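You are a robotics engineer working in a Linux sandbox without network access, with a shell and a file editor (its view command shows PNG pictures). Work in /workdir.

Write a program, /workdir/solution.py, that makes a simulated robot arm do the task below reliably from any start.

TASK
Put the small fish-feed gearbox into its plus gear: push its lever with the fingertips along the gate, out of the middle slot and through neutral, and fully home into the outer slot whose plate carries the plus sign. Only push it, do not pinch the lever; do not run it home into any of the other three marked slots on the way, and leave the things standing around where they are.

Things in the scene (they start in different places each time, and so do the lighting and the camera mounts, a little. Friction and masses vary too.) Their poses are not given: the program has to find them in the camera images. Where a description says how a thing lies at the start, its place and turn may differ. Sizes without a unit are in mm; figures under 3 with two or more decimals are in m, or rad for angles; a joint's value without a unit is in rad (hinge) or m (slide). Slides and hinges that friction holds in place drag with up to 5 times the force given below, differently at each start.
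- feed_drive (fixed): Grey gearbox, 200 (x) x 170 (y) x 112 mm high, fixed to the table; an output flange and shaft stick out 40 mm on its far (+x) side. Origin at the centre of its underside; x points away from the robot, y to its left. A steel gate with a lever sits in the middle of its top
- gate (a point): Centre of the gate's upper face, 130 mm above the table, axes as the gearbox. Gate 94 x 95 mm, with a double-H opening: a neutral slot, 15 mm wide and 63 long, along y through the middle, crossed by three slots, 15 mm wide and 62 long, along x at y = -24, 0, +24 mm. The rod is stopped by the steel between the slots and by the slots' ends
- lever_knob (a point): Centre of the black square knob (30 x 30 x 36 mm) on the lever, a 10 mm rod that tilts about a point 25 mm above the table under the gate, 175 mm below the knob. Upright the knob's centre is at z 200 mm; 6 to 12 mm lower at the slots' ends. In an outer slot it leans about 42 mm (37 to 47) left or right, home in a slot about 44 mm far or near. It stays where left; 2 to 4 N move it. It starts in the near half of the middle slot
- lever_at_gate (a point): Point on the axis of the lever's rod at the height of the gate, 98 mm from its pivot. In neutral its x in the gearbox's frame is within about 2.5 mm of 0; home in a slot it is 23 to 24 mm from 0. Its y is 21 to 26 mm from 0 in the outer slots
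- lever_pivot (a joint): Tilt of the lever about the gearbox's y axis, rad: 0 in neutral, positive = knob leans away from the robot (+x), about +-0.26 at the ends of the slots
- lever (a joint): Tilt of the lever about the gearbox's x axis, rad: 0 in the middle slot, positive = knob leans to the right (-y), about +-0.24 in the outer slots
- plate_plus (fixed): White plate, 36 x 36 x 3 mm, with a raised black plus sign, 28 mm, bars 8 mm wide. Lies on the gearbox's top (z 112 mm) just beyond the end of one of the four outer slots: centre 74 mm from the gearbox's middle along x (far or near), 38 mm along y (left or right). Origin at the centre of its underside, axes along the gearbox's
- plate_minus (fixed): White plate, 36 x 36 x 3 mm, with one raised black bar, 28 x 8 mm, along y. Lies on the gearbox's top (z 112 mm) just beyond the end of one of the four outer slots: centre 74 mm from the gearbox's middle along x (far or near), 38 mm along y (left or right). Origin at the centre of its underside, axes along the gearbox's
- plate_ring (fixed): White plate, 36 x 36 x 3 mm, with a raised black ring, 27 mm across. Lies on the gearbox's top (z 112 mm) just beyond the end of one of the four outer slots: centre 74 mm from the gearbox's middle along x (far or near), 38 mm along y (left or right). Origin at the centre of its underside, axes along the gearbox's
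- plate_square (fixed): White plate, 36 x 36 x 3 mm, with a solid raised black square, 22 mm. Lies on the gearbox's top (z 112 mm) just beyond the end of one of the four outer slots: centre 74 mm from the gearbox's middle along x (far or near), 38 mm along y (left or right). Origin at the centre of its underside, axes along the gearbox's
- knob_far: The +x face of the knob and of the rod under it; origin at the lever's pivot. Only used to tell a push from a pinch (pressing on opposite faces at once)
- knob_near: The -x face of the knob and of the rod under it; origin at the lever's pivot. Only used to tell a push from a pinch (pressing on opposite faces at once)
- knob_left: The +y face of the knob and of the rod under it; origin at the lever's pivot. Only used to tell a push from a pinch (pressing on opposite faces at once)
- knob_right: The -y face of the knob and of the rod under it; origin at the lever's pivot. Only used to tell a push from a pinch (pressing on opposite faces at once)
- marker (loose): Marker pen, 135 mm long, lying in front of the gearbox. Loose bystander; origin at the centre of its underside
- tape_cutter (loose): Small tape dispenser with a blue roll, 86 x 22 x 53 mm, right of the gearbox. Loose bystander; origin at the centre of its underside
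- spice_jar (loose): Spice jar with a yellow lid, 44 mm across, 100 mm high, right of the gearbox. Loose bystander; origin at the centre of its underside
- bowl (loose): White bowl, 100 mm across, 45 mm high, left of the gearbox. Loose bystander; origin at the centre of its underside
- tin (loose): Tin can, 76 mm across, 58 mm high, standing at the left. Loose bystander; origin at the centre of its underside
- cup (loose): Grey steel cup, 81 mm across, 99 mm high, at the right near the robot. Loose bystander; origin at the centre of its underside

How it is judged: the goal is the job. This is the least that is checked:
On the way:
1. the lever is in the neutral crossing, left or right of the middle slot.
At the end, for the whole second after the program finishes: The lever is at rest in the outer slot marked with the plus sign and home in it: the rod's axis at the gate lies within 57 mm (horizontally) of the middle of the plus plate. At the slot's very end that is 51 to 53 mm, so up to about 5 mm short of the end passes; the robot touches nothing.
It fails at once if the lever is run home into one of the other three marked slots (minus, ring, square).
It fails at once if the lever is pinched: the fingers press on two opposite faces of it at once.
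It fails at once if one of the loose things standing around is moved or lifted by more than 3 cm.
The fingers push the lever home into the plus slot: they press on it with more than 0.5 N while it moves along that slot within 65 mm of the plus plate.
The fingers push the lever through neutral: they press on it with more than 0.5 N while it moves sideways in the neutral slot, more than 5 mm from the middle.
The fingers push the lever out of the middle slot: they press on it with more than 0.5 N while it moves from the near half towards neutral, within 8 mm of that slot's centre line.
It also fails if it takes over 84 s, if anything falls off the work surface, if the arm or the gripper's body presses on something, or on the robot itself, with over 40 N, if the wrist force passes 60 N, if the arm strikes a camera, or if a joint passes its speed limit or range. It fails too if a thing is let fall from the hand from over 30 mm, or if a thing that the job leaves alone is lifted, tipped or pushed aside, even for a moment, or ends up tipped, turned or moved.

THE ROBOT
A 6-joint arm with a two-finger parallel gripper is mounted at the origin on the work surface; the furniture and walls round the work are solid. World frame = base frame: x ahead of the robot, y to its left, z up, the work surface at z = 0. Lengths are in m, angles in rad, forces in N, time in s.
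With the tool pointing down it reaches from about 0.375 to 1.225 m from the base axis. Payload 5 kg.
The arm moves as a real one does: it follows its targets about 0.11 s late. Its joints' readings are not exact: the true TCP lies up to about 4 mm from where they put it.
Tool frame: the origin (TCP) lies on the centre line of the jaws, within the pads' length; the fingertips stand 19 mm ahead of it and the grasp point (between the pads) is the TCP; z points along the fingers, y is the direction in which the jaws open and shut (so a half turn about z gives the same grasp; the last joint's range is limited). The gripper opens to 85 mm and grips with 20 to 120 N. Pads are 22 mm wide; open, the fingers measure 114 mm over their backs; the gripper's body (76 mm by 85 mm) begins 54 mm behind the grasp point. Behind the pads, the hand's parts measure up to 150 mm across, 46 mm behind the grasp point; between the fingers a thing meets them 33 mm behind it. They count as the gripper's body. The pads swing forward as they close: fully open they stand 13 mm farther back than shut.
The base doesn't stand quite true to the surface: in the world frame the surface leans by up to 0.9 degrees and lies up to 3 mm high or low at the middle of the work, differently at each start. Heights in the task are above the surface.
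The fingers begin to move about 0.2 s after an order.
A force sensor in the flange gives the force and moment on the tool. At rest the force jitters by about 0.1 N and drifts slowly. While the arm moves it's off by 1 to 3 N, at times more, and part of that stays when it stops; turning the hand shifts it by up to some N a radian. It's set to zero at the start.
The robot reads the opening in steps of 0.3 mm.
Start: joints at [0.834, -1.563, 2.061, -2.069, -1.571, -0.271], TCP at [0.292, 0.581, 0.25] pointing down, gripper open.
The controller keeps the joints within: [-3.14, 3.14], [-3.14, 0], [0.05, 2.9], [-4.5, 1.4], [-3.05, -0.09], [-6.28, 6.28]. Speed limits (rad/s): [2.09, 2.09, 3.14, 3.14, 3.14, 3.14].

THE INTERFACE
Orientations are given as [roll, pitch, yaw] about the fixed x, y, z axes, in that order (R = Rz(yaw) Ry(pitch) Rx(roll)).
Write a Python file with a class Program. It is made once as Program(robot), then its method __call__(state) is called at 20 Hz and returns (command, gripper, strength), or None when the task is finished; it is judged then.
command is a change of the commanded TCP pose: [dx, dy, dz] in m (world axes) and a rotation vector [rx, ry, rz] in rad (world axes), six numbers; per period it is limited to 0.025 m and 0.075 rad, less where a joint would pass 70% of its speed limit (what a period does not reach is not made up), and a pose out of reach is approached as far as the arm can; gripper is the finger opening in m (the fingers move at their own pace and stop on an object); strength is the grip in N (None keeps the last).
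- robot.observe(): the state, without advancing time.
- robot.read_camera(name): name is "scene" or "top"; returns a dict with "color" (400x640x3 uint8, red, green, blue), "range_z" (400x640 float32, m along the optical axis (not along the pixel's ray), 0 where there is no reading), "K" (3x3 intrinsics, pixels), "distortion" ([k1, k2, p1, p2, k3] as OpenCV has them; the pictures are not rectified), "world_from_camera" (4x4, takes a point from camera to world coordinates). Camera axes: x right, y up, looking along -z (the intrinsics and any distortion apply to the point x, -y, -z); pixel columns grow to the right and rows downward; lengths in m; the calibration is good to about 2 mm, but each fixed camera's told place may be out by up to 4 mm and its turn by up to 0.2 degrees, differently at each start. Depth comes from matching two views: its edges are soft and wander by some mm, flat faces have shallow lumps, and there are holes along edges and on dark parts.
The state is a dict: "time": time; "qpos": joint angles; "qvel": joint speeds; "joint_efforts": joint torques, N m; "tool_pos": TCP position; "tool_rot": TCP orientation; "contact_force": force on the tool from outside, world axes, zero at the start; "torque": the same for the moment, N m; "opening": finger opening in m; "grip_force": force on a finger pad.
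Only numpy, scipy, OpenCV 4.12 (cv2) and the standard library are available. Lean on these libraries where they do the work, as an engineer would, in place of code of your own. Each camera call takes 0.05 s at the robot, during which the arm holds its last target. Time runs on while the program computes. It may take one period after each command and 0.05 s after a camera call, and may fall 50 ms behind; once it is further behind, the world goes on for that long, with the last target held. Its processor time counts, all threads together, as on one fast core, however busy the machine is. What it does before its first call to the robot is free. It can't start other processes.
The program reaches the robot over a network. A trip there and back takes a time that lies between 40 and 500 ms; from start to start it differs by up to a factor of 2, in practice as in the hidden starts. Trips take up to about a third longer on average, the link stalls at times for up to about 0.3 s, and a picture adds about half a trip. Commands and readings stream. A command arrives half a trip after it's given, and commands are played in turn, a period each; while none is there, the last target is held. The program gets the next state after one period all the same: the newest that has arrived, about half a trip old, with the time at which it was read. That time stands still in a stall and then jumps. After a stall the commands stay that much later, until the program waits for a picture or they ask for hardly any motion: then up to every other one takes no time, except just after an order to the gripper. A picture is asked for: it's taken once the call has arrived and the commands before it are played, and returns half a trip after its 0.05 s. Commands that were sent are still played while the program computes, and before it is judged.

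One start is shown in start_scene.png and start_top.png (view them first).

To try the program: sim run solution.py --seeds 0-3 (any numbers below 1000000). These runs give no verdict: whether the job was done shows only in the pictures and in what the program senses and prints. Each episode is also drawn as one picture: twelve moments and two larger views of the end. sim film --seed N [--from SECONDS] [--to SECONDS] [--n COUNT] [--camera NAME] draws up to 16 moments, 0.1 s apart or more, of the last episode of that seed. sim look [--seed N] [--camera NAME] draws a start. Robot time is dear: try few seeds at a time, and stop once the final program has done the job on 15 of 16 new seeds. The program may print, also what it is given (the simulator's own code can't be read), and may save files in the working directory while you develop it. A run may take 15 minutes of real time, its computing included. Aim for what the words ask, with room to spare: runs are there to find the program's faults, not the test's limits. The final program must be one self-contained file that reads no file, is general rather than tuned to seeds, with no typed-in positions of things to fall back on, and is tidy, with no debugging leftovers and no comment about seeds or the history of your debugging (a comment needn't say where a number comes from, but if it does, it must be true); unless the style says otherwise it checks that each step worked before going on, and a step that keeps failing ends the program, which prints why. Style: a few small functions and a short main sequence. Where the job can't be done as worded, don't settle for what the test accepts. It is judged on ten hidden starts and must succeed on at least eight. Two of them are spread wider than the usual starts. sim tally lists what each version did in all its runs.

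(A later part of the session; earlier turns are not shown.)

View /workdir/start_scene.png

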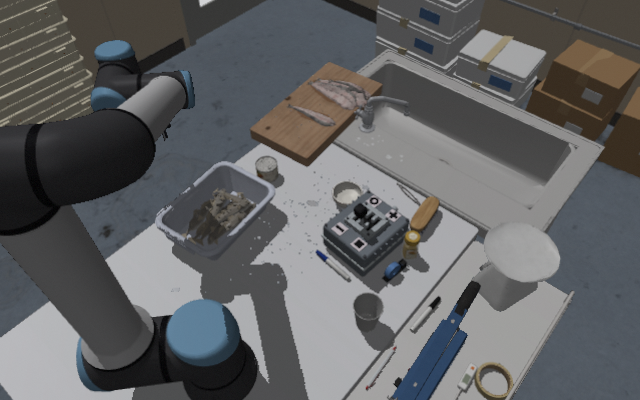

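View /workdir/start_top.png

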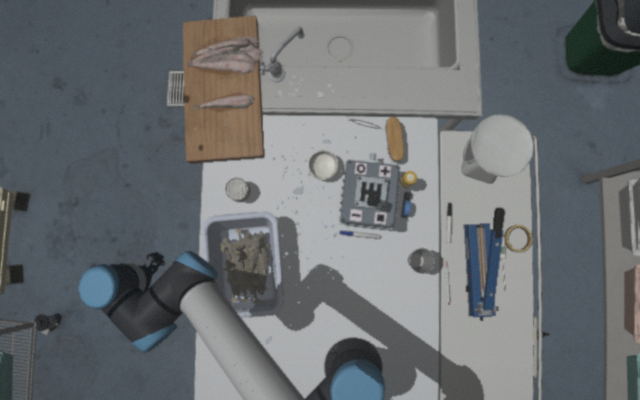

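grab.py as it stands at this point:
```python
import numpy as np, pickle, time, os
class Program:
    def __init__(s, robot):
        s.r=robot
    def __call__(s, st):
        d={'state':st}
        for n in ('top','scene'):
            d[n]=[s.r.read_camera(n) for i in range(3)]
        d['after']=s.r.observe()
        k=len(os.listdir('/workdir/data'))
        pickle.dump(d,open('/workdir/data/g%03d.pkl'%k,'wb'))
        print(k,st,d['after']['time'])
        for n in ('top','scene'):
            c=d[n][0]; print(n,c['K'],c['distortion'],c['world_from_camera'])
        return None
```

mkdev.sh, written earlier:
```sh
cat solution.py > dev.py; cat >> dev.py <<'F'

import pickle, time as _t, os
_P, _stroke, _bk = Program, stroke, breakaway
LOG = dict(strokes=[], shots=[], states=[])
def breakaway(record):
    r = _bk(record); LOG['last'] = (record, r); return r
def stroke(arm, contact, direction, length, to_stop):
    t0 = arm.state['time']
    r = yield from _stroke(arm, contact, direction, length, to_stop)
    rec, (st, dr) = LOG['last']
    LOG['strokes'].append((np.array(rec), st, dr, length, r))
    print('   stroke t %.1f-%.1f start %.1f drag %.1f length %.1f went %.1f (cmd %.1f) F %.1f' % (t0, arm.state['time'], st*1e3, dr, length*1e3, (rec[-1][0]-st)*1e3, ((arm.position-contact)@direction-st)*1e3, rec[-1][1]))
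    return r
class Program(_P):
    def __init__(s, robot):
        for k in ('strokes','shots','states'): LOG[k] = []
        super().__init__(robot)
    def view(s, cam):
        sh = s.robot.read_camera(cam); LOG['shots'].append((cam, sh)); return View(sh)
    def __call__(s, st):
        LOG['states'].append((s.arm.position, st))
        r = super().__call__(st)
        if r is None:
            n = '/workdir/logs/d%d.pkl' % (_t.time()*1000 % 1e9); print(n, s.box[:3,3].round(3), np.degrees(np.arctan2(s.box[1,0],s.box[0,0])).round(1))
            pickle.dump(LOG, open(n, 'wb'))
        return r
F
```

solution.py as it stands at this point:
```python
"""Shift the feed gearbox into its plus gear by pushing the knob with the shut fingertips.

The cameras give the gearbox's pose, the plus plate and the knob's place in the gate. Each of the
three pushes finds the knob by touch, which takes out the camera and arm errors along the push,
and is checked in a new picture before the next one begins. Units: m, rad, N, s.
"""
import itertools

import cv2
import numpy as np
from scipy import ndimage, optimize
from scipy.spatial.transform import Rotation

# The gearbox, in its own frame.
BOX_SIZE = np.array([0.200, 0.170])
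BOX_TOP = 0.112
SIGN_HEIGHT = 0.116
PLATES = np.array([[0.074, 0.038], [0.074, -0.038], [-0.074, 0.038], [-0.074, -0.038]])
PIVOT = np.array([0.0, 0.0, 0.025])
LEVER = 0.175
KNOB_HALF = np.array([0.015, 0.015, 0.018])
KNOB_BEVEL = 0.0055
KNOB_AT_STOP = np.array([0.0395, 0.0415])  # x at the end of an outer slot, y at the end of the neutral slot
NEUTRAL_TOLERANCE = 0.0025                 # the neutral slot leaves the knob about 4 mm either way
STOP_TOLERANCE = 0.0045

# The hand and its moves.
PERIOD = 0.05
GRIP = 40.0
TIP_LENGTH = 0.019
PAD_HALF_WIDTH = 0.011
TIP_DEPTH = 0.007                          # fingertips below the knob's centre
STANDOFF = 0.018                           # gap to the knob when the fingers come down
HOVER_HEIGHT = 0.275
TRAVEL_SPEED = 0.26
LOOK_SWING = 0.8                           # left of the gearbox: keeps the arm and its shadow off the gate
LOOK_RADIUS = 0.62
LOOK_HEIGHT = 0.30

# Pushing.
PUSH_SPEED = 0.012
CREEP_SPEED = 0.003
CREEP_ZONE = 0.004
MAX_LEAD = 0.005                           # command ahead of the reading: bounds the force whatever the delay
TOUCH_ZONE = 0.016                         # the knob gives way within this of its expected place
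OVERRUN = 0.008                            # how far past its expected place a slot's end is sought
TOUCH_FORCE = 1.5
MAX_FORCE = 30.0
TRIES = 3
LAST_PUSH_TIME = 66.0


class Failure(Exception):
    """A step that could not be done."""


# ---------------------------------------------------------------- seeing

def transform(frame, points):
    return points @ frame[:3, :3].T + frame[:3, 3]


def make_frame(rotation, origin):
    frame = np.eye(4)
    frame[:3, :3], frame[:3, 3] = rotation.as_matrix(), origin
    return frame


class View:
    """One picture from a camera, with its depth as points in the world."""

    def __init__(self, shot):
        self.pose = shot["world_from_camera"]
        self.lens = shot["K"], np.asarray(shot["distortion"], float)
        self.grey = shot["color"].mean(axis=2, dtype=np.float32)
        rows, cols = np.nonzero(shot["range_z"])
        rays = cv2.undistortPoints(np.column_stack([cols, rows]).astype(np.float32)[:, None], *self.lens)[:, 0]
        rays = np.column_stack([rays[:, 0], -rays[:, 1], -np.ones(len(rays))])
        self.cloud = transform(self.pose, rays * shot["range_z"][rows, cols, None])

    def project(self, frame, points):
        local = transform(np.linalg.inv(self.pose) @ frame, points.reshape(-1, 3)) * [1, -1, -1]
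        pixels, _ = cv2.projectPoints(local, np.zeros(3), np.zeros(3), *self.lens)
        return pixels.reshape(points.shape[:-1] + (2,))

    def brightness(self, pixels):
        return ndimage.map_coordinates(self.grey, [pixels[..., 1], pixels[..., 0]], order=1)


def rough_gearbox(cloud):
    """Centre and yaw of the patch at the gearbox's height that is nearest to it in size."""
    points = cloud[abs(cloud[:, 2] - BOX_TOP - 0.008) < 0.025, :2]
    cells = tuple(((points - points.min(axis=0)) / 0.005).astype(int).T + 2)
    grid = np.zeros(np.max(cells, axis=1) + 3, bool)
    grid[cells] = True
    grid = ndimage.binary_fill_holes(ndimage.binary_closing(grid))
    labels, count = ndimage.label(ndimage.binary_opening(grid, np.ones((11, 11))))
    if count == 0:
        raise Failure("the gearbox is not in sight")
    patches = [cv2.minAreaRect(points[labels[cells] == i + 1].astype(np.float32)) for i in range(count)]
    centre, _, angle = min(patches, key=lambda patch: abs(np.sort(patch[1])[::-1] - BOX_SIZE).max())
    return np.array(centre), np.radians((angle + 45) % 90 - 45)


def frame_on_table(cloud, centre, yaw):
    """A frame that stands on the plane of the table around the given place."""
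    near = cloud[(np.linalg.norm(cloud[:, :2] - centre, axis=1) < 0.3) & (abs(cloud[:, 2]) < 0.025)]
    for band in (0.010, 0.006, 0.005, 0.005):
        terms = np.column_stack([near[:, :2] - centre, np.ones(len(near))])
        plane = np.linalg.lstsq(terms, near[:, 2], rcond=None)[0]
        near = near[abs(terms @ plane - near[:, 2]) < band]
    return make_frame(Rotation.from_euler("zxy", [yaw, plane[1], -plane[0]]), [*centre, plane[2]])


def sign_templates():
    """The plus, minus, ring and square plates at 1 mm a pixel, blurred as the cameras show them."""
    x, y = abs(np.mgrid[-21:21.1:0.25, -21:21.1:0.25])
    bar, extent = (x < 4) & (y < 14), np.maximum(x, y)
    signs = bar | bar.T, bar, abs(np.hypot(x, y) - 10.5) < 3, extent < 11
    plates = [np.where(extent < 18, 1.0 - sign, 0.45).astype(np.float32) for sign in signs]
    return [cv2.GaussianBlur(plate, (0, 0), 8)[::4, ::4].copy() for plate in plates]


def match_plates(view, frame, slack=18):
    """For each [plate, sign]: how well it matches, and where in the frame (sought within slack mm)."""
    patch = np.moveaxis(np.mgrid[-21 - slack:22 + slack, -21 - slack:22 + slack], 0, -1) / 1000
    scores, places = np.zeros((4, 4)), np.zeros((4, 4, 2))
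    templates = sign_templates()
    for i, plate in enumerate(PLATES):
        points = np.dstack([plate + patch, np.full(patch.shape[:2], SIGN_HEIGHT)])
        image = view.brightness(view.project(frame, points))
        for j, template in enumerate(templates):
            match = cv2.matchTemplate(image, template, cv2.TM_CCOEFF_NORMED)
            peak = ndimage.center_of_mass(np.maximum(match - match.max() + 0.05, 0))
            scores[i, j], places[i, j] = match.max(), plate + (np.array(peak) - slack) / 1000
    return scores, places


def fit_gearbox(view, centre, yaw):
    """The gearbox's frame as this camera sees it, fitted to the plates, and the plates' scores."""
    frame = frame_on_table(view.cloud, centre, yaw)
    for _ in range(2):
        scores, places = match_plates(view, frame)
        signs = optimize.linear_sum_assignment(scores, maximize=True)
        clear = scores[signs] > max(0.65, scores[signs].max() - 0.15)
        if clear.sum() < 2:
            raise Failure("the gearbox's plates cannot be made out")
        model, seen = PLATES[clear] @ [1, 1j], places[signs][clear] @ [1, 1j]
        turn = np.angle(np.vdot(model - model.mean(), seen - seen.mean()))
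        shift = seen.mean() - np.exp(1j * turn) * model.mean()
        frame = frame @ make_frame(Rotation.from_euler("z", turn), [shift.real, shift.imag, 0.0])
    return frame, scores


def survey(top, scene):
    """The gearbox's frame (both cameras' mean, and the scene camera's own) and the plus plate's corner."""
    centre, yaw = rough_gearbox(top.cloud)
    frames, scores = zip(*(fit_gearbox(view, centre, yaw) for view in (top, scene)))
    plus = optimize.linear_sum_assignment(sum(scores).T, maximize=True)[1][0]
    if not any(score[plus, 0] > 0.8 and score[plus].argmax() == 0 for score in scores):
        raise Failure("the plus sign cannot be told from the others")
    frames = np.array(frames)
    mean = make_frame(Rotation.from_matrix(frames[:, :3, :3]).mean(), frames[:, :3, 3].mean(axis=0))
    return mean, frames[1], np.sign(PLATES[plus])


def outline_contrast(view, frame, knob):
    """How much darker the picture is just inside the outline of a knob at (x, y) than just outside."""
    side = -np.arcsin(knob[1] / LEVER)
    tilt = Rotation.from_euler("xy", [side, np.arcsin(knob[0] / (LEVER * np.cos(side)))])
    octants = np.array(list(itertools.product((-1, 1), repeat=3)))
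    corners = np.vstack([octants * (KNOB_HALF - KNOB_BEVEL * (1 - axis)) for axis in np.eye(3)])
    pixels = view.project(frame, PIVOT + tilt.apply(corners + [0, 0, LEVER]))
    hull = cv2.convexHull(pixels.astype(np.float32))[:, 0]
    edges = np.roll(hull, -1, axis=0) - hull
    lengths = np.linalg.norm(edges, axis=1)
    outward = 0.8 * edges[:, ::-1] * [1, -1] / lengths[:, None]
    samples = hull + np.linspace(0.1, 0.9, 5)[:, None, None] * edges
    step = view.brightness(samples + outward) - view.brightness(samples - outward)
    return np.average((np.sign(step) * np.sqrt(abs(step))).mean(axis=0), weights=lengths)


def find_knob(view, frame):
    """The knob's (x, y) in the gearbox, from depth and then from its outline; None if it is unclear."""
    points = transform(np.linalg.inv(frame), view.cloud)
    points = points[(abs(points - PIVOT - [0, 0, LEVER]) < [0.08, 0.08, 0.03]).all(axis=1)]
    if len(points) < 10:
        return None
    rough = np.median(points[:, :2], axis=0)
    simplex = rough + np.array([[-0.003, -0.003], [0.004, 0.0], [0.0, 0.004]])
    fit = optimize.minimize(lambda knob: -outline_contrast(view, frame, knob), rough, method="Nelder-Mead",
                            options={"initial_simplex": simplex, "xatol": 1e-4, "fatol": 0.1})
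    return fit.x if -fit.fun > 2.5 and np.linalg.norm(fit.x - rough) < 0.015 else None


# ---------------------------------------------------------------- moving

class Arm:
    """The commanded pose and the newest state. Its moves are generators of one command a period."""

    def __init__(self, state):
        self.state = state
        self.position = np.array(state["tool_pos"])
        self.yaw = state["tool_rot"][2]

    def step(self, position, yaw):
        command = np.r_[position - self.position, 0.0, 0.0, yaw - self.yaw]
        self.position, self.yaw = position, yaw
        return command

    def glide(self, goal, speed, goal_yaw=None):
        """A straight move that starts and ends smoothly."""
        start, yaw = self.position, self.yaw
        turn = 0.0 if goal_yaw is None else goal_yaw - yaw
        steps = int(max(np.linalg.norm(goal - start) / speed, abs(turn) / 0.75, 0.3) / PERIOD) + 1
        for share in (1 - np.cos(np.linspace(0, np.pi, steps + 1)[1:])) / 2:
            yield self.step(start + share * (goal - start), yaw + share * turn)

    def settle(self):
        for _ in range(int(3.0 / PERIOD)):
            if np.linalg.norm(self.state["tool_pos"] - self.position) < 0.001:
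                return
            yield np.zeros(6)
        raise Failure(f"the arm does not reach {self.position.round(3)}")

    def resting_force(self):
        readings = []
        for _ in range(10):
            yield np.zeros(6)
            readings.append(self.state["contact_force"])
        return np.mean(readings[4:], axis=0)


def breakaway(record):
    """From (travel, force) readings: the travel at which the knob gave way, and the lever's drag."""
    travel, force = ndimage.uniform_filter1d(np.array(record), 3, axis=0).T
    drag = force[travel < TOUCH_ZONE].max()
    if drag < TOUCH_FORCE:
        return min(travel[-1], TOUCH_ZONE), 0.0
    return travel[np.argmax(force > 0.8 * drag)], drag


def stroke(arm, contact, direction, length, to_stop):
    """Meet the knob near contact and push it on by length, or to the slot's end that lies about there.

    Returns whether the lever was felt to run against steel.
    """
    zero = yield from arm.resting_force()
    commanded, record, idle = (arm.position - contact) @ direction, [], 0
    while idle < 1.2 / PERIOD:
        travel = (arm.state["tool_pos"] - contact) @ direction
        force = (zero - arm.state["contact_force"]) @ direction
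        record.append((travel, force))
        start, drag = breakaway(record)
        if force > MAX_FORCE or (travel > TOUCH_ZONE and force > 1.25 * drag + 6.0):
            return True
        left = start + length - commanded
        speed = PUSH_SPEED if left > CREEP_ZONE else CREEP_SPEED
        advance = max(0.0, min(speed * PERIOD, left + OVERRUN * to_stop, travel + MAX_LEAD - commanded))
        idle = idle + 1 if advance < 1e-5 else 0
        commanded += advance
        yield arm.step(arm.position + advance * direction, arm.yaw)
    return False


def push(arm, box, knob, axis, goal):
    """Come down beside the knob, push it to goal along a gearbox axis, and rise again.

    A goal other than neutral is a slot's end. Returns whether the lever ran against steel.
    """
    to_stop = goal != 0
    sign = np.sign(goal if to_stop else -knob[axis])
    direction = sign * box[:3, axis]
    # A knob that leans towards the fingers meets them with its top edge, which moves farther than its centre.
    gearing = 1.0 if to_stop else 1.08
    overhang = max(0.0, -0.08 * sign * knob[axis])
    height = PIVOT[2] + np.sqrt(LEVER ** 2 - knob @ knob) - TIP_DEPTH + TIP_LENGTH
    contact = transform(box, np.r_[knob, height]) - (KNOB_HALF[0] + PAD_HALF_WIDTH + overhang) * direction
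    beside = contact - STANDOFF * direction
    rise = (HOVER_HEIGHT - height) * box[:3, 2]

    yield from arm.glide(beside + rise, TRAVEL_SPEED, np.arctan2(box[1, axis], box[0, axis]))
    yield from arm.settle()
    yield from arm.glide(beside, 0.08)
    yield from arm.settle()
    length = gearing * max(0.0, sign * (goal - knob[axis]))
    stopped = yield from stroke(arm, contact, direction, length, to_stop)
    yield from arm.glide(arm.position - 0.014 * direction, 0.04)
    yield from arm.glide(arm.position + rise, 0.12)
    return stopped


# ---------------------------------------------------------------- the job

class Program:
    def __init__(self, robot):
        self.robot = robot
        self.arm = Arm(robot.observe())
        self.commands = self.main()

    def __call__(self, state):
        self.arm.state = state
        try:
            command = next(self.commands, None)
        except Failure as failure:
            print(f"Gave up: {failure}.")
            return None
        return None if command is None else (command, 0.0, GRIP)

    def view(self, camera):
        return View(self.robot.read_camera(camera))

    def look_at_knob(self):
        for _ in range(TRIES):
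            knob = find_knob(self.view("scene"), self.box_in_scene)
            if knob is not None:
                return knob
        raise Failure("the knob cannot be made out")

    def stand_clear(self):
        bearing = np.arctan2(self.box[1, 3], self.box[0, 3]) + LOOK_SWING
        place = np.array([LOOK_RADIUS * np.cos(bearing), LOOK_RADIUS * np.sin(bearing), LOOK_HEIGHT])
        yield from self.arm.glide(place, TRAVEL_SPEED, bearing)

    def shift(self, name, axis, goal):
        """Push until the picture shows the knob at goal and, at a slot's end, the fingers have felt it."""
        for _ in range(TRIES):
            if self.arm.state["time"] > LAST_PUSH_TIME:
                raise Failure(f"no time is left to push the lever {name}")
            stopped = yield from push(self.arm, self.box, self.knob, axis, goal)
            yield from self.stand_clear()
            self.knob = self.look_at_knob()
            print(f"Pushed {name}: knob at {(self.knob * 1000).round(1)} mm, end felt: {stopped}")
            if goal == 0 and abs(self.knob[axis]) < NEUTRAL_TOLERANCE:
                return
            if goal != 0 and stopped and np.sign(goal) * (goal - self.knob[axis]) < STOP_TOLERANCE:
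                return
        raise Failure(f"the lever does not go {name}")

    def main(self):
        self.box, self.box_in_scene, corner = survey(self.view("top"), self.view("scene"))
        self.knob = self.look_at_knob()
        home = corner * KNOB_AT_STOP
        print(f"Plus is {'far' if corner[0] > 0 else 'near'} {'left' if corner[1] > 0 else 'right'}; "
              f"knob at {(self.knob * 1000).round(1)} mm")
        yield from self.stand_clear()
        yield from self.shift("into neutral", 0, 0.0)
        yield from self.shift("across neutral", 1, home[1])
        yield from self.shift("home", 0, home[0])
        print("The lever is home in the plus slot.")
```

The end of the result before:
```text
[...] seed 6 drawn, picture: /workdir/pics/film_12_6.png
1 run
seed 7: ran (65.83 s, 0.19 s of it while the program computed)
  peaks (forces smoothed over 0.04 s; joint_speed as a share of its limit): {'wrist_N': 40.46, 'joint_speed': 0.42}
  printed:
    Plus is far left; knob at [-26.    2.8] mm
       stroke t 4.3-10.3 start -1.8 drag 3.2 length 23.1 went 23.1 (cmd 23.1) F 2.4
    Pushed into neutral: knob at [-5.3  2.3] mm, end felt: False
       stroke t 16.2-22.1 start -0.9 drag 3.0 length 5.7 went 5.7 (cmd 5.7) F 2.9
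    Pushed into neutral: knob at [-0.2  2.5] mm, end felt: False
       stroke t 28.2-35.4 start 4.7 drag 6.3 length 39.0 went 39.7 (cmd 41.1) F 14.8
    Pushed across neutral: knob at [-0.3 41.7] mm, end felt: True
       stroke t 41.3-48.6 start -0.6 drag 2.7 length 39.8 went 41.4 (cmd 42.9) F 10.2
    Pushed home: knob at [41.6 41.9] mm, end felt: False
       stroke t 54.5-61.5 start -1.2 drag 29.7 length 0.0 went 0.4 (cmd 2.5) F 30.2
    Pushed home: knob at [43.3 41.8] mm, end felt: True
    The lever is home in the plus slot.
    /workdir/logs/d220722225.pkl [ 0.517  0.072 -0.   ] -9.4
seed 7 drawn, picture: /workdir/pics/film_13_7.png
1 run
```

```bash
cd /workdir; python3 - <<'E'
s=open('solution.py').read()
def rep(a,b):
    global s
    assert s.count(a)==1,a
    s=s.replace(a,b)
rep("TOUCH_ZONE = 0.016","TOUCH_ZONE = 0.020")
rep("def stroke(arm, contact, direction, length, to_stop):","def stroke(arm, contact, direction, length, to_stop, force_limit):")
rep("    Returns whether the lever was felt to run against steel.\n","    Returns whether the lever was felt to run against steel, and its drag (0 if it was not felt).\n")
rep("""        if force > MAX_FORCE or (travel > TOUCH_ZONE and force > 1.25 * drag + 6.0):
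            return True
""","""        if force > force_limit or (travel > TOUCH_ZONE and force > stop_force(drag)):
            return True, drag
""")
rep("arm.yaw)\n    return False\n","arm.yaw)\n    return False, drag\n")
rep("def stroke(",'''def stop_force(drag):
    """A force that the lever's drag cannot account for."""
    return 1.25 * drag + 7.0


def stroke(''')
rep("def push(arm, box, knob, axis, goal):","def push(arm, box, knob, axis, goal, force_limit):")
rep("Returns whether the lever ran against steel.","Returns what the stroke felt.")
rep("    stopped = yield from stroke(arm, contact, direction, length, to_stop)","    felt = yield from stroke(arm, contact, direction, length, to_stop, force_limit)")
rep("    return stopped\n","    return felt\n")
rep("        self.commands = self.main()\n","        self.force_limits = [MAX_FORCE, MAX_FORCE]  # along x and y; lowered once the drag is known\n        self.commands = self.main()\n")
rep("""            stopped = yield from push(self.arm, self.box, self.knob, axis, goal)
""","""            stopped, drag = yield from push(self.arm, self.box, self.knob, axis, goal, self.force_limits[axis])
            if drag > 0:
                self.force_limits[axis] = min(MAX_FORCE, stop_force(drag))
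""")
rep("""mm, end felt: {stopped}")""","""mm, drag {drag:.1f} N, end felt: {stopped}")""")
open('solution.py','w').write(s)
E
sed -i 's/length, to_stop)/length, to_stop, fl)/' mkdev.sh; sh mkdev.sh
cp dev.py f1.py; cat >> f1.py <<'E'
_s2=stroke
def stroke(arm, contact, direction, length, to_stop, fl):
    n=len(LOG['strokes'])
    if n==1: length-=0.016
    r=yield from _s2(arm, contact, direction, length, to_stop, fl)
    return r[0] and n!=3, r[1]
E
sim run f1.py --seeds 6
```

```text
seed 6: ran (69.38 s, 0.36 s of it while the program computed)
  peaks (forces smoothed over 0.04 s; joint_speed as a share of its limit): {'wrist_N': 35.06, 'joint_speed': 0.4}
  printed:
    Plus is far right; knob at [-36.4   0.7] mm
       stroke t 4.9-12.2 start -1.3 drag 8.4 length 39.3 went 39.3 (cmd 39.3) F 6.8
    Pushed into neutral: knob at [-0.3  0.2] mm, drag 8.4 N, end felt: False
       stroke t 18.5-27.6 start 0.9 drag 5.7 length 25.7 went 33.4 (cmd 33.7) F 5.3
    Pushed across neutral: knob at [  0.4 -33. ] mm, drag 5.7 N, end felt: False
       stroke t 33.9-37.8 start 8.1 drag 14.9 length 8.5 went 0.3 (cmd 4.7) F 16.0
    Pushed across neutral: knob at [ -0.6 -42.9] mm, drag 14.9 N, end felt: True
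       stroke t 44.4-51.3 start -0.7 drag 7.4 length 40.1 went 39.5 (cmd 41.8) F 16.5
    Pushed home: knob at [ 39.7 -42. ] mm, drag 7.4 N, end felt: False
       stroke t 58.2-64.5 start -2.8 drag 16.3 length 0.0 went 0.3 (cmd 2.2) F 16.7
    Pushed home: knob at [ 39.8 -42.1] mm, drag 16.3 N, end felt: True
    The lever is home in the plus slot.
    /workdir/logs/d220868374.pkl [0.592 0.054 0.   ] -4.2
seed 6 drawn, picture: /workdir/pics/film_14_6.png
1 run
```

```bash
cd /workdir; sim run solution.py --seeds 100-107 | grep -v drawn
```

```text
seed 100: ran (43.38 s, 0.78 s of it while the program computed)
  peaks (forces smoothed over 0.04 s; joint_speed as a share of its limit): {'wrist_N': 20.14, 'joint_speed': 0.39}
  printed:
    Plus is near left; knob at [-31.8   1.5] mm
    Pushed into neutral: knob at [-0.5  1.7] mm, drag 7.4 N, end felt: False
    Pushed across neutral: knob at [-0.7 41.5] mm, drag 6.4 N, end felt: True
    Pushed home: knob at [-39.3  41.6] mm, drag 6.7 N, end felt: True
    The lever is home in the plus slot.
seed 101: ran (42.36 s, 0.36 s of it while the program computed)
  peaks (forces smoothed over 0.04 s; joint_speed as a share of its limit): {'wrist_N': 22.72, 'joint_speed': 0.47}
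  printed:
    Plus is far right; knob at [-29.   -0.6] mm
    Pushed into neutral: knob at [ 0.7 -0.8] mm, drag 4.7 N, end felt: False
    Pushed across neutral: knob at [-24.9 -41.8] mm, drag 6.9 N, end felt: True
    Pushed home: knob at [ 41.8 -40.8] mm, drag 0.0 N, end felt: True
    The lever is home in the plus slot.
seed 102: ran (2.23 s, 0.18 s of it while the program computed)
  peaks (forces smoothed over 0.04 s; joint_speed as a share of its limit): {'wrist_N': 0.04, 'joint_speed': 0.0}
  printed:
    Gave up: the plus sign cannot be told from the others.
seed 103: ran (41.02 s, 0.72 s of it while the program computed)
  peaks (forces smoothed over 0.04 s; joint_speed as a share of its limit): {'wrist_N': 20.15, 'joint_speed': 0.52}
  printed:
    Plus is near right; knob at [-19.9   1.7] mm
    Pushed into neutral: knob at [-0.4  1.2] mm, drag 6.2 N, end felt: False
    Pushed across neutral: knob at [ -1.2 -42.5] mm, drag 5.3 N, end felt: True
    Pushed home: knob at [-37.9 -41.3] mm, drag 5.7 N, end felt: True
    The lever is home in the plus slot.
seed 104: ran (42.87 s, 0.47 s of it while the program computed)
  peaks (forces smoothed over 0.04 s; joint_speed as a share of its limit): {'wrist_N': 19.65, 'joint_speed': 0.39}
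  printed:
    Plus is far left; knob at [-24.    2.6] mm
    Pushed into neutral: knob at [-0.   2.5] mm, drag 7.3 N, end felt: False
    Pushed across neutral: knob at [-0.2 41.5] mm, drag 6.4 N, end felt: True
    Pushed home: knob at [39.5 41.1] mm, drag 7.2 N, end felt: True
    The lever is home in the plus slot.
seed 105: ran (41.48 s, 0.45 s of it while the program computed)
  peaks (forces smoothed over 0.04 s; joint_speed as a share of its limit): {'wrist_N': 18.6, 'joint_speed': 0.39}
  printed:
    Plus is far left; knob at [-21.6   0.4] mm
    Pushed into neutral: knob at [-0.8  1.2] mm, drag 7.1 N, end felt: False
    Pushed across neutral: knob at [-1.8 40.5] mm, drag 6.9 N, end felt: True
    Pushed home: knob at [37.8 39.8] mm, drag 7.0 N, end felt: True
    The lever is home in the plus slot.
seed 106: ran (43.31 s, 0.28 s of it while the program computed)
  peaks (forces smoothed over 0.04 s; joint_speed as a share of its limit): {'wrist_N': 19.07, 'joint_speed': 0.47}
  printed:
    Plus is near right; knob at [-31.1   1.9] mm
    Pushed into neutral: knob at [0.1 2.3] mm, drag 6.6 N, end felt: False
    Pushed across neutral: knob at [ -0.4 -41.9] mm, drag 4.1 N, end felt: True
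    Pushed home: knob at [-38.8 -41.8] mm, drag 5.7 N, end felt: True
    The lever is home in the plus slot.
seed 107: ran (43.82 s, 0.21 s of it while the program computed)
  peaks (forces smoothed over 0.04 s; joint_speed as a share of its limit): {'wrist_N': 24.31, 'joint_speed': 0.52}
  printed:
    Plus is near left; knob at [-29.1   1.2] mm
    Pushed into neutral: knob at [0.5 1.6] mm, drag 7.8 N, end felt: False
    Pushed across neutral: knob at [ 0.3 43.8] mm, drag 3.4 N, end felt: True
    Pushed home: knob at [-39.   43.4] mm, drag 6.9 N, end felt: True
    The lever is home in the plus slot.
8 run
```

```bash
cd /workdir; sim run grab.py --seeds 102 | head -1; sim run dev.py --seeds 101 | tee o.txt; python3 show.py $(grep -o '/workdir/logs/d[0-9]*.pkl' o.txt)
cat > t4.py <<'E'
import pickle,sys
from solution import *
np.set_printoptions(precision=2,suppress=True)
d=pickle.load(open('data/g006.pkl','rb')); T,S=View(d['top'][0]),View(d['scene'][0])
c,y=rough_gearbox(T.cloud); print(c,np.degrees(y)); r=[]
for V,n in((T,'top'),(S,'scene')):
    F,sc=fit_gearbox(V,c,y); print(F[:3,3]*1e3,np.degrees(np.arctan2(F[1,0],F[0,0])),'\n',sc)
    u,v=V.project(F,np.array([[0,0,.12]]))[0].astype(int)
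    r.append(cv2.resize(d[n][0]['color'][v-60:v+60,u-60:u+60,::-1],None,fx=6,fy=6,interpolation=0))
cv2.imwrite('b.png',np.hstack(r))
E
python3 t4.py
```

View /workdir/a.png

View /workdir/b.png

```text
seed 102: ran (3.53 s)
seed 101: ran (41.8 s, 0.3 s of it while the program computed)
  peaks (forces smoothed over 0.04 s; joint_speed as a share of its limit): {'wrist_N': 17.43, 'joint_speed': 0.47}
  printed:
    Plus is far right; knob at [-29.1  -0.8] mm
       stroke t 4.7-11.4 start -0.8 drag 4.8 length 31.5 went 31.4 (cmd 31.5) F 3.2
    Pushed into neutral: knob at [ 0.6 -0.8] mm, drag 4.8 N, end felt: False
       stroke t 17.3-23.9 start 3.2 drag 6.8 length 40.7 went 39.1 (cmd 40.7) F 15.7
    Pushed across neutral: knob at [  0.1 -40.1] mm, drag 6.8 N, end felt: True
       stroke t 30.0-37.2 start -0.8 drag 4.2 length 39.4 went 41.1 (cmd 42.6) F 13.1
    Pushed home: knob at [ 41.4 -40.8] mm, drag 4.2 N, end felt: True
    The lever is home in the plus slot.
    /workdir/logs/d221104246.pkl [ 0.557 -0.018 -0.003] -1.4
seed 101 drawn, picture: /workdir/pics/film_24_101.png
1 run
/workdir/logs/d221104246.pkl [-29.1  -0.8] [-32.5  -3.6] 84 7.3
/workdir/logs/d221104246.pkl [ 0.6 -0.8] [-5.5  0.7] 83 8.0
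/workdir/logs/d221104246.pkl [  0.1 -40.1] [-12.4 -36.5] 74 8.0
/workdir/logs/d221104246.pkl [ 41.4 -40.8] [ 34.1 -41.4] 93 9.1
[ 0.56 -0.04] -4.757080078125
[556.59 -39.31  -2.75] -7.0839947921472275 
 [[0.3  0.19 0.91 0.39]
 [0.74 0.5  0.37 0.96]
 [0.66 0.94 0.13 0.44]
 [0.74 0.58 0.2  0.54]]
[553.22 -38.55  -8.71] -6.953023052414232 
 [[0.3  0.29 0.88 0.49]
 [0.68 0.41 0.49 0.97]
 [0.68 0.97 0.15 0.47]
 [0.78 0.55 0.28 0.56]]
```

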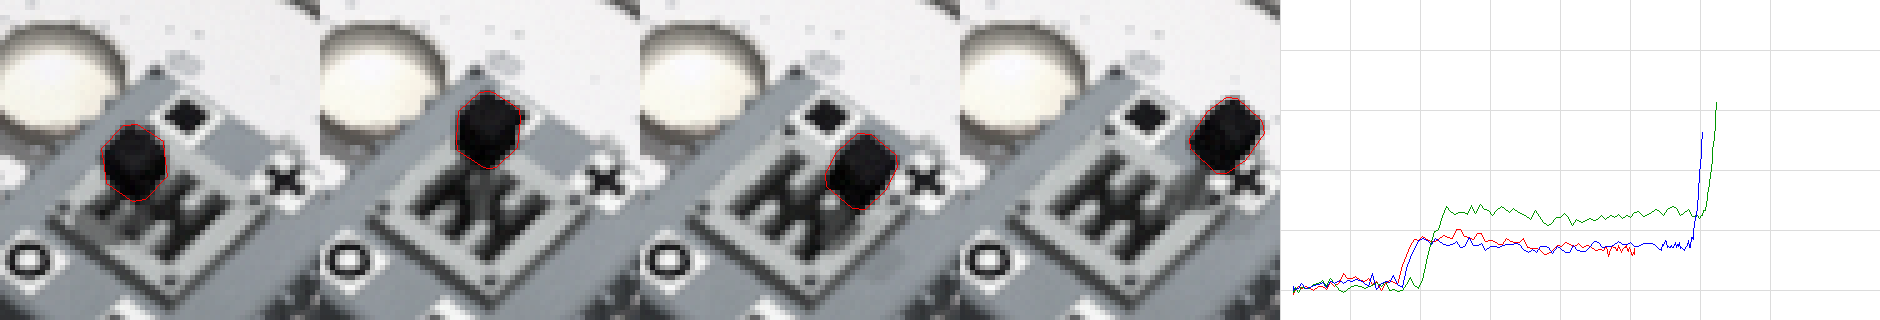

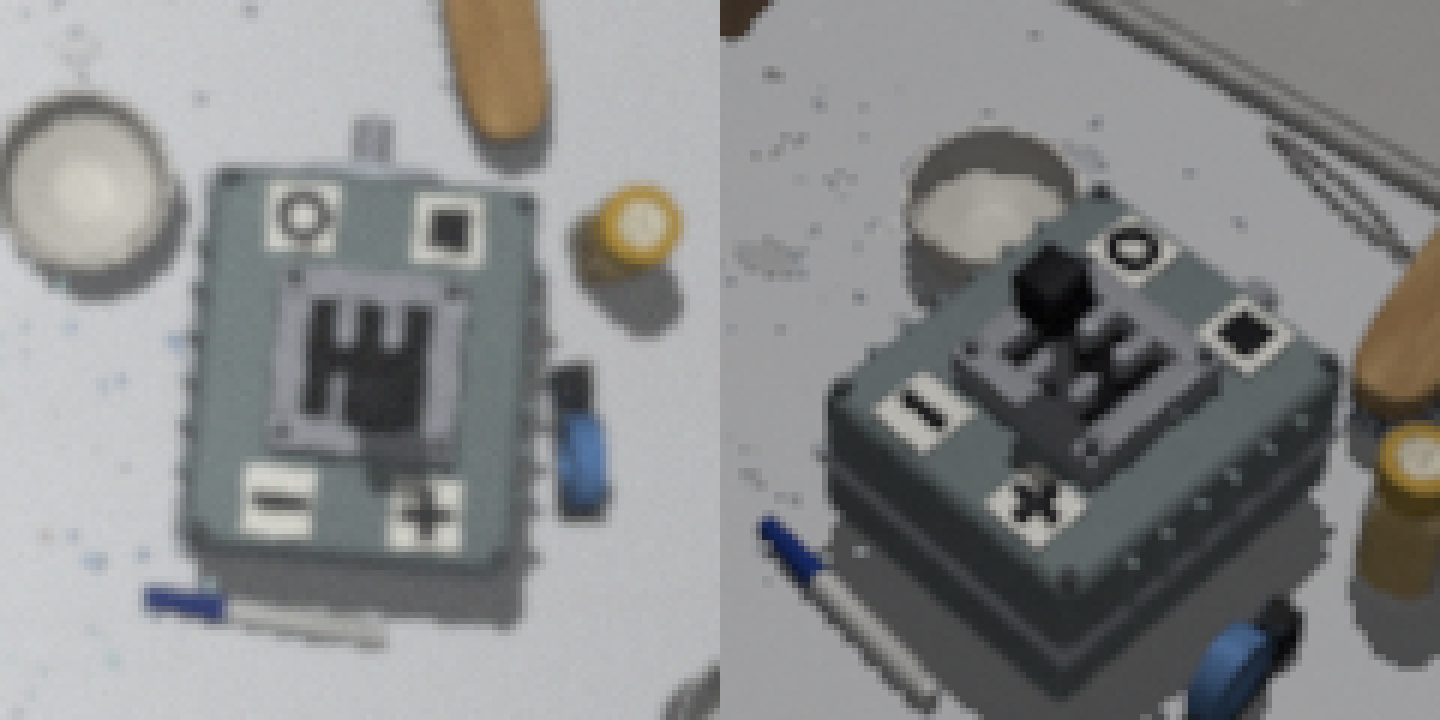

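```bash
cd /workdir; cat > allshots.py <<'E'
import pickle,glob
def episodes():
    for f in sorted(glob.glob('data/g*.pkl')):
        d=pickle.load(open(f,'rb')); yield f,d['top'][0],[d['scene'][0]]
    for f in sorted(glob.glob('logs/d*.pkl')):
        sh=pickle.load(open(f,'rb'))['shots']; yield f,sh[0][1],[s for c,s in sh[2:]]
    _,sh,_=pickle.load(open('logs/e0.pkl','rb')); yield 'e0',sh[0]['top'],[s['scene'] for s in sh]
E
cat > t5.py <<'E'
from solution import *
from allshots import *
import time
np.set_printoptions(precision=1,suppress=True)
g=np.arange(-48,49,3)/1000
for f,top,scs in episodes():
    T=View(top); c,y=rough_gearbox(T.cloud); F,_=fit_gearbox(View(scs[0]),c,y)
    for s in scs:
        V=View(s); t=time.process_time()
        M=np.array([[outline_contrast(V,F,np.array([a,b])) for b in g] for a in g]); t=time.process_time()-t
        i,j=np.unravel_index(M.argmax(),M.shape)
        far=np.hypot(*np.meshgrid(g-g[i],g-g[j],indexing='ij'))>.008
        pk=(M==ndimage.maximum_filter(M,3))&far
        print(f,np.array([g[i],g[j]])*1e3,round(M.max(),1),'second',round(M[pk].max(),1),'local',find_knob(V,F)*1e3,round(t,2))
E
OMP_NUM_THREADS=1 python3 t5.py
```

```text
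data/g000.pkl [-30.   0.] 5.9 second 3.2 local [-30.6  -1.8] 0.46
data/g001.pkl [-18.   0.] 7.7 second 4.8 local [-19.5  -0.2] 0.46
data/g002.pkl [-24.   0.] 6.2 second 4.4 local [-25.2   1. ] 0.48
data/g003.pkl [-33.   3.] 6.0 second 4.1 local [-33.6   1.4] 0.47
data/g004.pkl [-24.   3.] 6.7 second 4.6 local [-24.9   1.9] 0.46
data/g005.pkl [-21.   0.] 7.4 second 5.2 local [-19.7   1.8] 0.46
data/g006.pkl [-24.   3.] 7.0 second 5.0 local [-25.6   2.2] 0.46
logs/d220346855.pkl [-21.   0.] 7.4 second 5.2 local [-19.8   1.8] 0.46
logs/d220346855.pkl [0. 3.] 8.1 second 4.5 local [-0.9  2.5] 0.46
logs/d220346855.pkl [  0. -42.] 6.9 second 5.0 local [ -1.  -41.8] 0.47
logs/d220346855.pkl [-39. -42.] 5.0 second 3.8 local [-38.2 -41.4] 0.48
logs/d220352523.pkl [-18.   0.] 7.6 second 4.7 local [-19.6   0. ] 0.5
logs/d220352523.pkl [-3.  0.] 7.0 second 3.8 local [-1.2  0.7] 0.51
logs/d220352523.pkl [  0. -39.] 5.8 second 3.6 local [ -0.7 -40.6] 0.5
logs/d220352523.pkl [ 39. -42.] 8.5 second 3.9 local [ 39.7 -40.3] 0.52
logs/d220358269.pkl [-24.   0.] 6.2 second 4.3 local [-25.3   1. ] 0.49
logs/d220358269.pkl [0. 0.] 7.7 second 3.1 local [-0.3  0.5] 0.48
logs/d220358269.pkl [ 0. 42.] 7.8 second 3.8 local [-0.9 41.2] 0.47
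logs/d220358269.pkl [-39.  42.] 7.9 second 3.7 local [-39.7  41.6] 0.46
logs/d220360824.pkl [-30.   0.] 6.0 second 3.2 local [-30.7  -1.6] 0.46
logs/d220360824.pkl [ 0. -3.] 8.0 second 3.2 local [ 1.2 -1.3] 0.47
logs/d220360824.pkl [ 0. 42.] 7.8 second 4.3 local [ 0.5 40.7] 0.46
logs/d220360824.pkl [36. 39.] 8.4 second 4.4 local [37.4 40. ] 0.46
logs/d220583745.pkl [-36.   0.] 6.2 second 4.8 local [-36.4   0.8] 0.47
logs/d220583745.pkl [9. 0.] 7.0 second 4.0 local [8.1 0.9] 0.49
logs/d220583745.pkl [0. 0.] 6.6 second 4.1 local [-0.1  0.5] 0.47
logs/d220583745.pkl [  0. -33.] 6.1 second 3.9 local [  0.6 -33. ] 0.47
logs/d220583745.pkl [  0. -42.] 7.2 second 4.4 local [ -0.1 -43.3] 0.49
logs/d220583745.pkl [ 39. -42.] 7.9 second 4.7 local [ 39.4 -42.8] 0.5
logs/d220722225.pkl [-27.   3.] 6.7 second 4.2 local [-26.3   2.5] 0.48
logs/d220722225.pkl [-6.  3.] 7.4 second 4.6 local [-5.5  2. ] 0.47
logs/d220722225.pkl [0. 3.] 7.4 second 4.1 local [-0.5  2.3] 0.46
logs/d220722225.pkl [ 0. 42.] 7.4 second 4.7 local [-0.5 41.5] 0.47
logs/d220722225.pkl [42. 42.] 8.4 second 4.6 local [41.6 41.8] 0.47
logs/d220722225.pkl [42. 42.] 8.4 second 4.6 local [43.1 41.7] 0.48
logs/d220868374.pkl [-36.   0.] 6.2 second 4.8 local [-36.4   0.8] 0.49
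logs/d220868374.pkl [0. 0.] 6.6 second 4.1 local [-0.4  0.3] 0.49
logs/d220868374.pkl [  0. -33.] 6.2 second 3.8 local [  0.4 -32.9] 0.47
logs/d220868374.pkl [  0. -42.] 7.3 second 4.3 local [ -0.6 -42.7] 0.47
logs/d220868374.pkl [ 39. -42.] 8.1 second 4.7 local [ 39.7 -41.9] 0.46
logs/d220868374.pkl [ 39. -42.] 8.1 second 4.7 local [ 39.7 -42. ] 0.47
logs/d221104246.pkl [-27.   0.] 7.1 second 5.0 local [-29.   -0.9] 0.47
logs/d221104246.pkl [0. 0.] 7.8 second 4.3 local [ 0.7 -0.9] 0.49
logs/d221104246.pkl [  0. -39.] 7.7 second 5.4 local [  0.2 -40.3] 0.48
logs/d221104246.pkl [ 42. -42.] 8.6 second 5.0 local [ 41.5 -40.9] 0.48
e0 [-33.   3.] 6.0 second 4.1 local [-33.5   1.4] 0.49
e0 [-9.  3.] 6.3 second 4.3 local [-9.7  2.2] 0.47
e0 [0. 3.] 7.2 second 4.3 local [-0.9  1.5] 0.46
e0 [-3. 42.] 8.1 second 4.7 local [-1.3 42.6] 0.46
e0 [-39.  42.] 8.0 second 4.6 local [-39.2  42.3] 0.46
```

```bash
cd /workdir; python3 - <<'E'
s=open('solution.py').read()
def rep(a,b):
    global s
    assert s.count(a)==1,a
    s=s.replace(a,b)
rep(s[s.index("    plus = optimize.linear_sum"):s.index("    frames = np.array(frames)")],
'''    plus = find_plus(sum(scores) / 2)
''')
rep("def survey(",'''def find_plus(scores):
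    """The plate that carries the plus in the best way of dealing the four signs to the four plates."""
    merit = np.zeros(4)
    for plates in itertools.permutations(range(4)):
        merit[plates[0]] = max(merit[plates[0]], scores[plates, range(4)].sum())
    if np.diff(np.sort(merit))[-1] < 0.1:
        raise Failure("the plus sign cannot be told from the others")
    return merit.argmax()


def survey(''')
rep('''def outline_contrast(view, frame, knob):
    """How much darker the picture is just inside the outline of a knob at (x, y) than just outside."""
''','''def knob_likeness(view, frame, knob):
    """How well a knob at (x, y) fits the picture: darker inside its outline than outside, and even within."""
''')
rep('''    return np.average((np.sign(step) * np.sqrt(abs(step))).mean(axis=0), weights=lengths)
''','''    contrast = np.average((np.sign(step) * np.sqrt(abs(step))).mean(axis=0), weights=lengths)
    middle = hull.mean(axis=0)
    within = view.brightness(middle + np.multiply.outer([0.2, 0.4, 0.6], samples - middle))
    return contrast - 0.5 * np.sqrt(within.std())
''')
rep(s[s.index("def find_knob("):s.index("# ---------------------------------------------------------------- moving")],
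'''def find_knob(view, frame):
    """The knob's (x, y) in the gearbox, sought over the whole gate; None if no place stands out."""
    places = np.mgrid[-48:49:3, -48:49:3].reshape(2, -1).T / 1000
    likeness = np.array([knob_likeness(view, frame, place) for place in places])
    best = places[likeness.argmax()]
    simplex = best + np.array([[0.0, 0.0], [0.002, 0.0], [0.0, 0.002]])
    fit = optimize.minimize(lambda knob: -knob_likeness(view, frame, knob), best, method="Nelder-Mead",
                            options={"initial_simplex": simplex, "xatol": 1e-4, "fatol": 0.1})
    rival = likeness[np.linalg.norm(places - fit.x, axis=1) > 0.015].max()
    return fit.x if -fit.fun > rival + 0.5 else None


''')
open('solution.py','w').write(s)
E
sed -i 's/outline_contrast/knob_likeness/' t5.py show.py
sed -i "s/'local',/'rival',round(M[np.hypot(*np.meshgrid(g-g[i],g-g[j],indexing='ij'))>.014].max(),1),'fit',/" t5.py
OMP_NUM_THREADS=1 python3 t5.py
cat > t6.py <<'E'
from solution import *
from allshots import *
for f,top,scs in episodes():
    T,S=View(top),View(scs[0]); c,y=rough_gearbox(T.cloud); sc=(fit_gearbox(T,c,y)[1]+fit_gearbox(S,c,y)[1])/2
    m=np.zeros(4)
    for p in itertools.permutations(range(4)): m[p[0]]=max(m[p[0]],sc[p,range(4)].sum())
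    print(f,survey(T,S)[2],np.diff(np.sort(m))[-1].round(2))
E
OMP_NUM_THREADS=1 python3 t6.py
```

```text
data/g000.pkl [-30.   0.] 4.9 second 0.7 rival 1.8 fit [-30.5  -1.7] 0.56
data/g001.pkl [-18.   0.] 6.1 second 2.9 rival 2.9 fit [-19.5  -0.1] 0.56
data/g002.pkl [-24.   0.] 5.4 second 2.9 rival 2.9 fit [-25.1   1.2] 0.56
data/g003.pkl [-33.   3.] 4.5 second 2.7 rival 2.7 fit [-33.3   1.7] 0.55
data/g004.pkl [-24.   3.] 6.0 second 2.5 rival 2.5 fit [-24.9   1.9] 0.55
data/g005.pkl [-21.   0.] 6.0 second 2.8 rival 2.8 fit [-19.6   2.4] 0.55
data/g006.pkl [-24.   3.] 5.5 second 3.7 rival 3.7 fit [-25.7   2.3] 0.55
logs/d220346855.pkl [-21.   0.] 6.1 second 2.8 rival 2.8 fit [-19.7   2.2] 0.55
logs/d220346855.pkl [0. 3.] 7.0 second 2.8 rival 2.8 fit [-0.9  2.5] 0.56
logs/d220346855.pkl [  0. -42.] 5.6 second 2.0 rival 2.0 fit [ -1.  -41.7] 0.56
logs/d220346855.pkl [-39. -42.] 3.4 second 2.8 rival 2.8 fit [-38.  -41.2] 0.55
logs/d220352523.pkl [-18.   0.] 6.1 second 2.9 rival 2.9 fit [-19.6   0. ] 0.54
logs/d220352523.pkl [-3.  0.] 5.9 second 1.5 rival 1.5 fit [-1.4  0.7] 0.54
logs/d220352523.pkl [  0. -39.] 4.8 second 1.1 rival 1.1 fit [ -0.7 -40.6] 0.54
logs/d220352523.pkl [ 39. -42.] 7.6 second 1.3 rival 1.4 fit [ 39.8 -40.3] 0.55
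logs/d220358269.pkl [-24.   0.] 5.4 second 2.8 rival 2.8 fit [-25.2   1.1] 0.55
logs/d220358269.pkl [0. 0.] 7.0 second 1.5 rival 1.5 fit [-0.2  0.4] 0.55
logs/d220358269.pkl [ 0. 42.] 7.2 second 1.5 rival 2.1 fit [-0.9 41.2] 0.54
logs/d220358269.pkl [-39.  42.] 7.5 second 1.5 rival 2.1 fit [-39.6  41.8] 0.55
logs/d220360824.pkl [-30.   0.] 5.1 second 0.7 rival 1.8 fit [-30.6  -1.5] 0.54
logs/d220360824.pkl [ 0. -3.] 7.0 second 0.9 rival 0.9 fit [ 1.2 -1.4] 0.54
logs/d220360824.pkl [ 0. 42.] 6.9 second 1.7 rival 1.7 fit [ 0.4 40.5] 0.55
logs/d220360824.pkl [36. 39.] 7.6 second 1.7 rival 3.1 fit [37.3 40. ] 0.55
logs/d220583745.pkl [-36.   0.] 5.3 second 2.9 rival 2.9 fit [-36.4   0.9] 0.55
logs/d220583745.pkl [9. 0.] 6.3 second 2.9 rival 2.9 fit [8.  0.9] 0.55
logs/d220583745.pkl [0. 0.] 5.7 second 2.9 rival 2.9 fit [-0.   0.5] 0.55
logs/d220583745.pkl [  0. -33.] 5.2 second 2.2 rival 2.2 fit [  0.8 -32.9] 0.55
logs/d220583745.pkl [  0. -42.] 6.3 second 1.7 rival 2.3 fit [ -0.  -43.3] 0.55
logs/d220583745.pkl [ 39. -42.] 7.2 second 1.9 rival 1.9 fit [ 39.6 -42.7] 0.55
logs/d220722225.pkl [-27.   3.] 5.8 second 2.4 rival 2.4 fit [-26.2   2.6] 0.55
logs/d220722225.pkl [-6.  3.] 6.6 second 2.4 rival 2.4 fit [-5.5  2.1] 0.56
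logs/d220722225.pkl [0. 3.] 6.6 second 2.4 rival 2.4 fit [-0.5  2.3] 0.55
logs/d220722225.pkl [ 0. 42.] 6.8 second 2.3 rival 2.3 fit [-0.6 41.4] 0.55
logs/d220722225.pkl [42. 42.] 7.7 second 2.5 rival 3.2 fit [41.5 41.6] 0.57
logs/d220722225.pkl [42. 42.] 7.8 second 2.4 rival 2.9 fit [42.7 41.4] 0.55
logs/d220868374.pkl [-36.   0.] 5.3 second 2.9 rival 2.9 fit [-36.4   0.9] 0.55
logs/d220868374.pkl [0. 0.] 5.8 second 2.9 rival 2.9 fit [-0.4  0.4] 0.55
logs/d220868374.pkl [  0. -33.] 5.3 second 2.0 rival 2.0 fit [  0.4 -32.9] 0.55
logs/d220868374.pkl [  0. -42.] 6.4 second 1.7 rival 1.9 fit [ -0.6 -42.7] 0.55
logs/d220868374.pkl [ 39. -42.] 7.4 second 1.9 rival 2.0 fit [ 39.8 -41.9] 0.56
logs/d220868374.pkl [ 39. -42.] 7.4 second 1.9 rival 2.0 fit [ 39.8 -41.9] 0.55
logs/d221104246.pkl [-27.   0.] 6.0 second 2.4 rival 2.4 fit [-29.   -0.7] 0.56
logs/d221104246.pkl [0. 0.] 6.6 second 1.8 rival 1.8 fit [ 0.8 -1. ] 0.55
logs/d221104246.pkl [  0. -39.] 6.5 second 1.6 rival 2.1 fit [  0.4 -40.3] 0.55
logs/d221104246.pkl [ 42. -42.] 7.5 second 2.0 rival 2.0 fit [ 41.5 -40.9] 0.54
e0 [-33.   3.] 4.4 second 2.7 rival 2.7 fit [-33.4   1.6] 0.54
e0 [-9.  3.] 5.1 second 2.8 rival 2.8 fit [-9.7  2.2] 0.54
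e0 [0. 3.] 6.1 second 2.2 rival 2.2 fit [-0.8  1.6] 0.56
e0 [-3. 42.] 7.0 second 2.7 rival 2.7 fit [-1.4 42.6] 0.56
e0 [-39.  42.] 7.0 second 2.7 rival 2.7 fit [-39.2  42.4] 0.56
data/g000.pkl [1. 1.] 0.4
data/g001.pkl [ 1. -1.] 0.47
data/g002.pkl [-1.  1.] 0.49
data/g003.pkl [-1.  1.] 0.52
data/g004.pkl [ 1. -1.] 0.49
data/g005.pkl [-1. -1.] 0.49
data/g006.pkl [-1. -1.] 0.46
logs/d220346855.pkl [-1. -1.] 0.49
logs/d220352523.pkl [ 1. -1.] 0.47
logs/d220358269.pkl [-1.  1.] 0.49
logs/d220360824.pkl [1. 1.] 0.39
logs/d220583745.pkl [ 1. -1.] 0.49
logs/d220722225.pkl [1. 1.] 0.46
logs/d220868374.pkl [ 1. -1.] 0.49
logs/d221104246.pkl [ 1. -1.] 0.5
e0 [-1.  1.] 0.52
```

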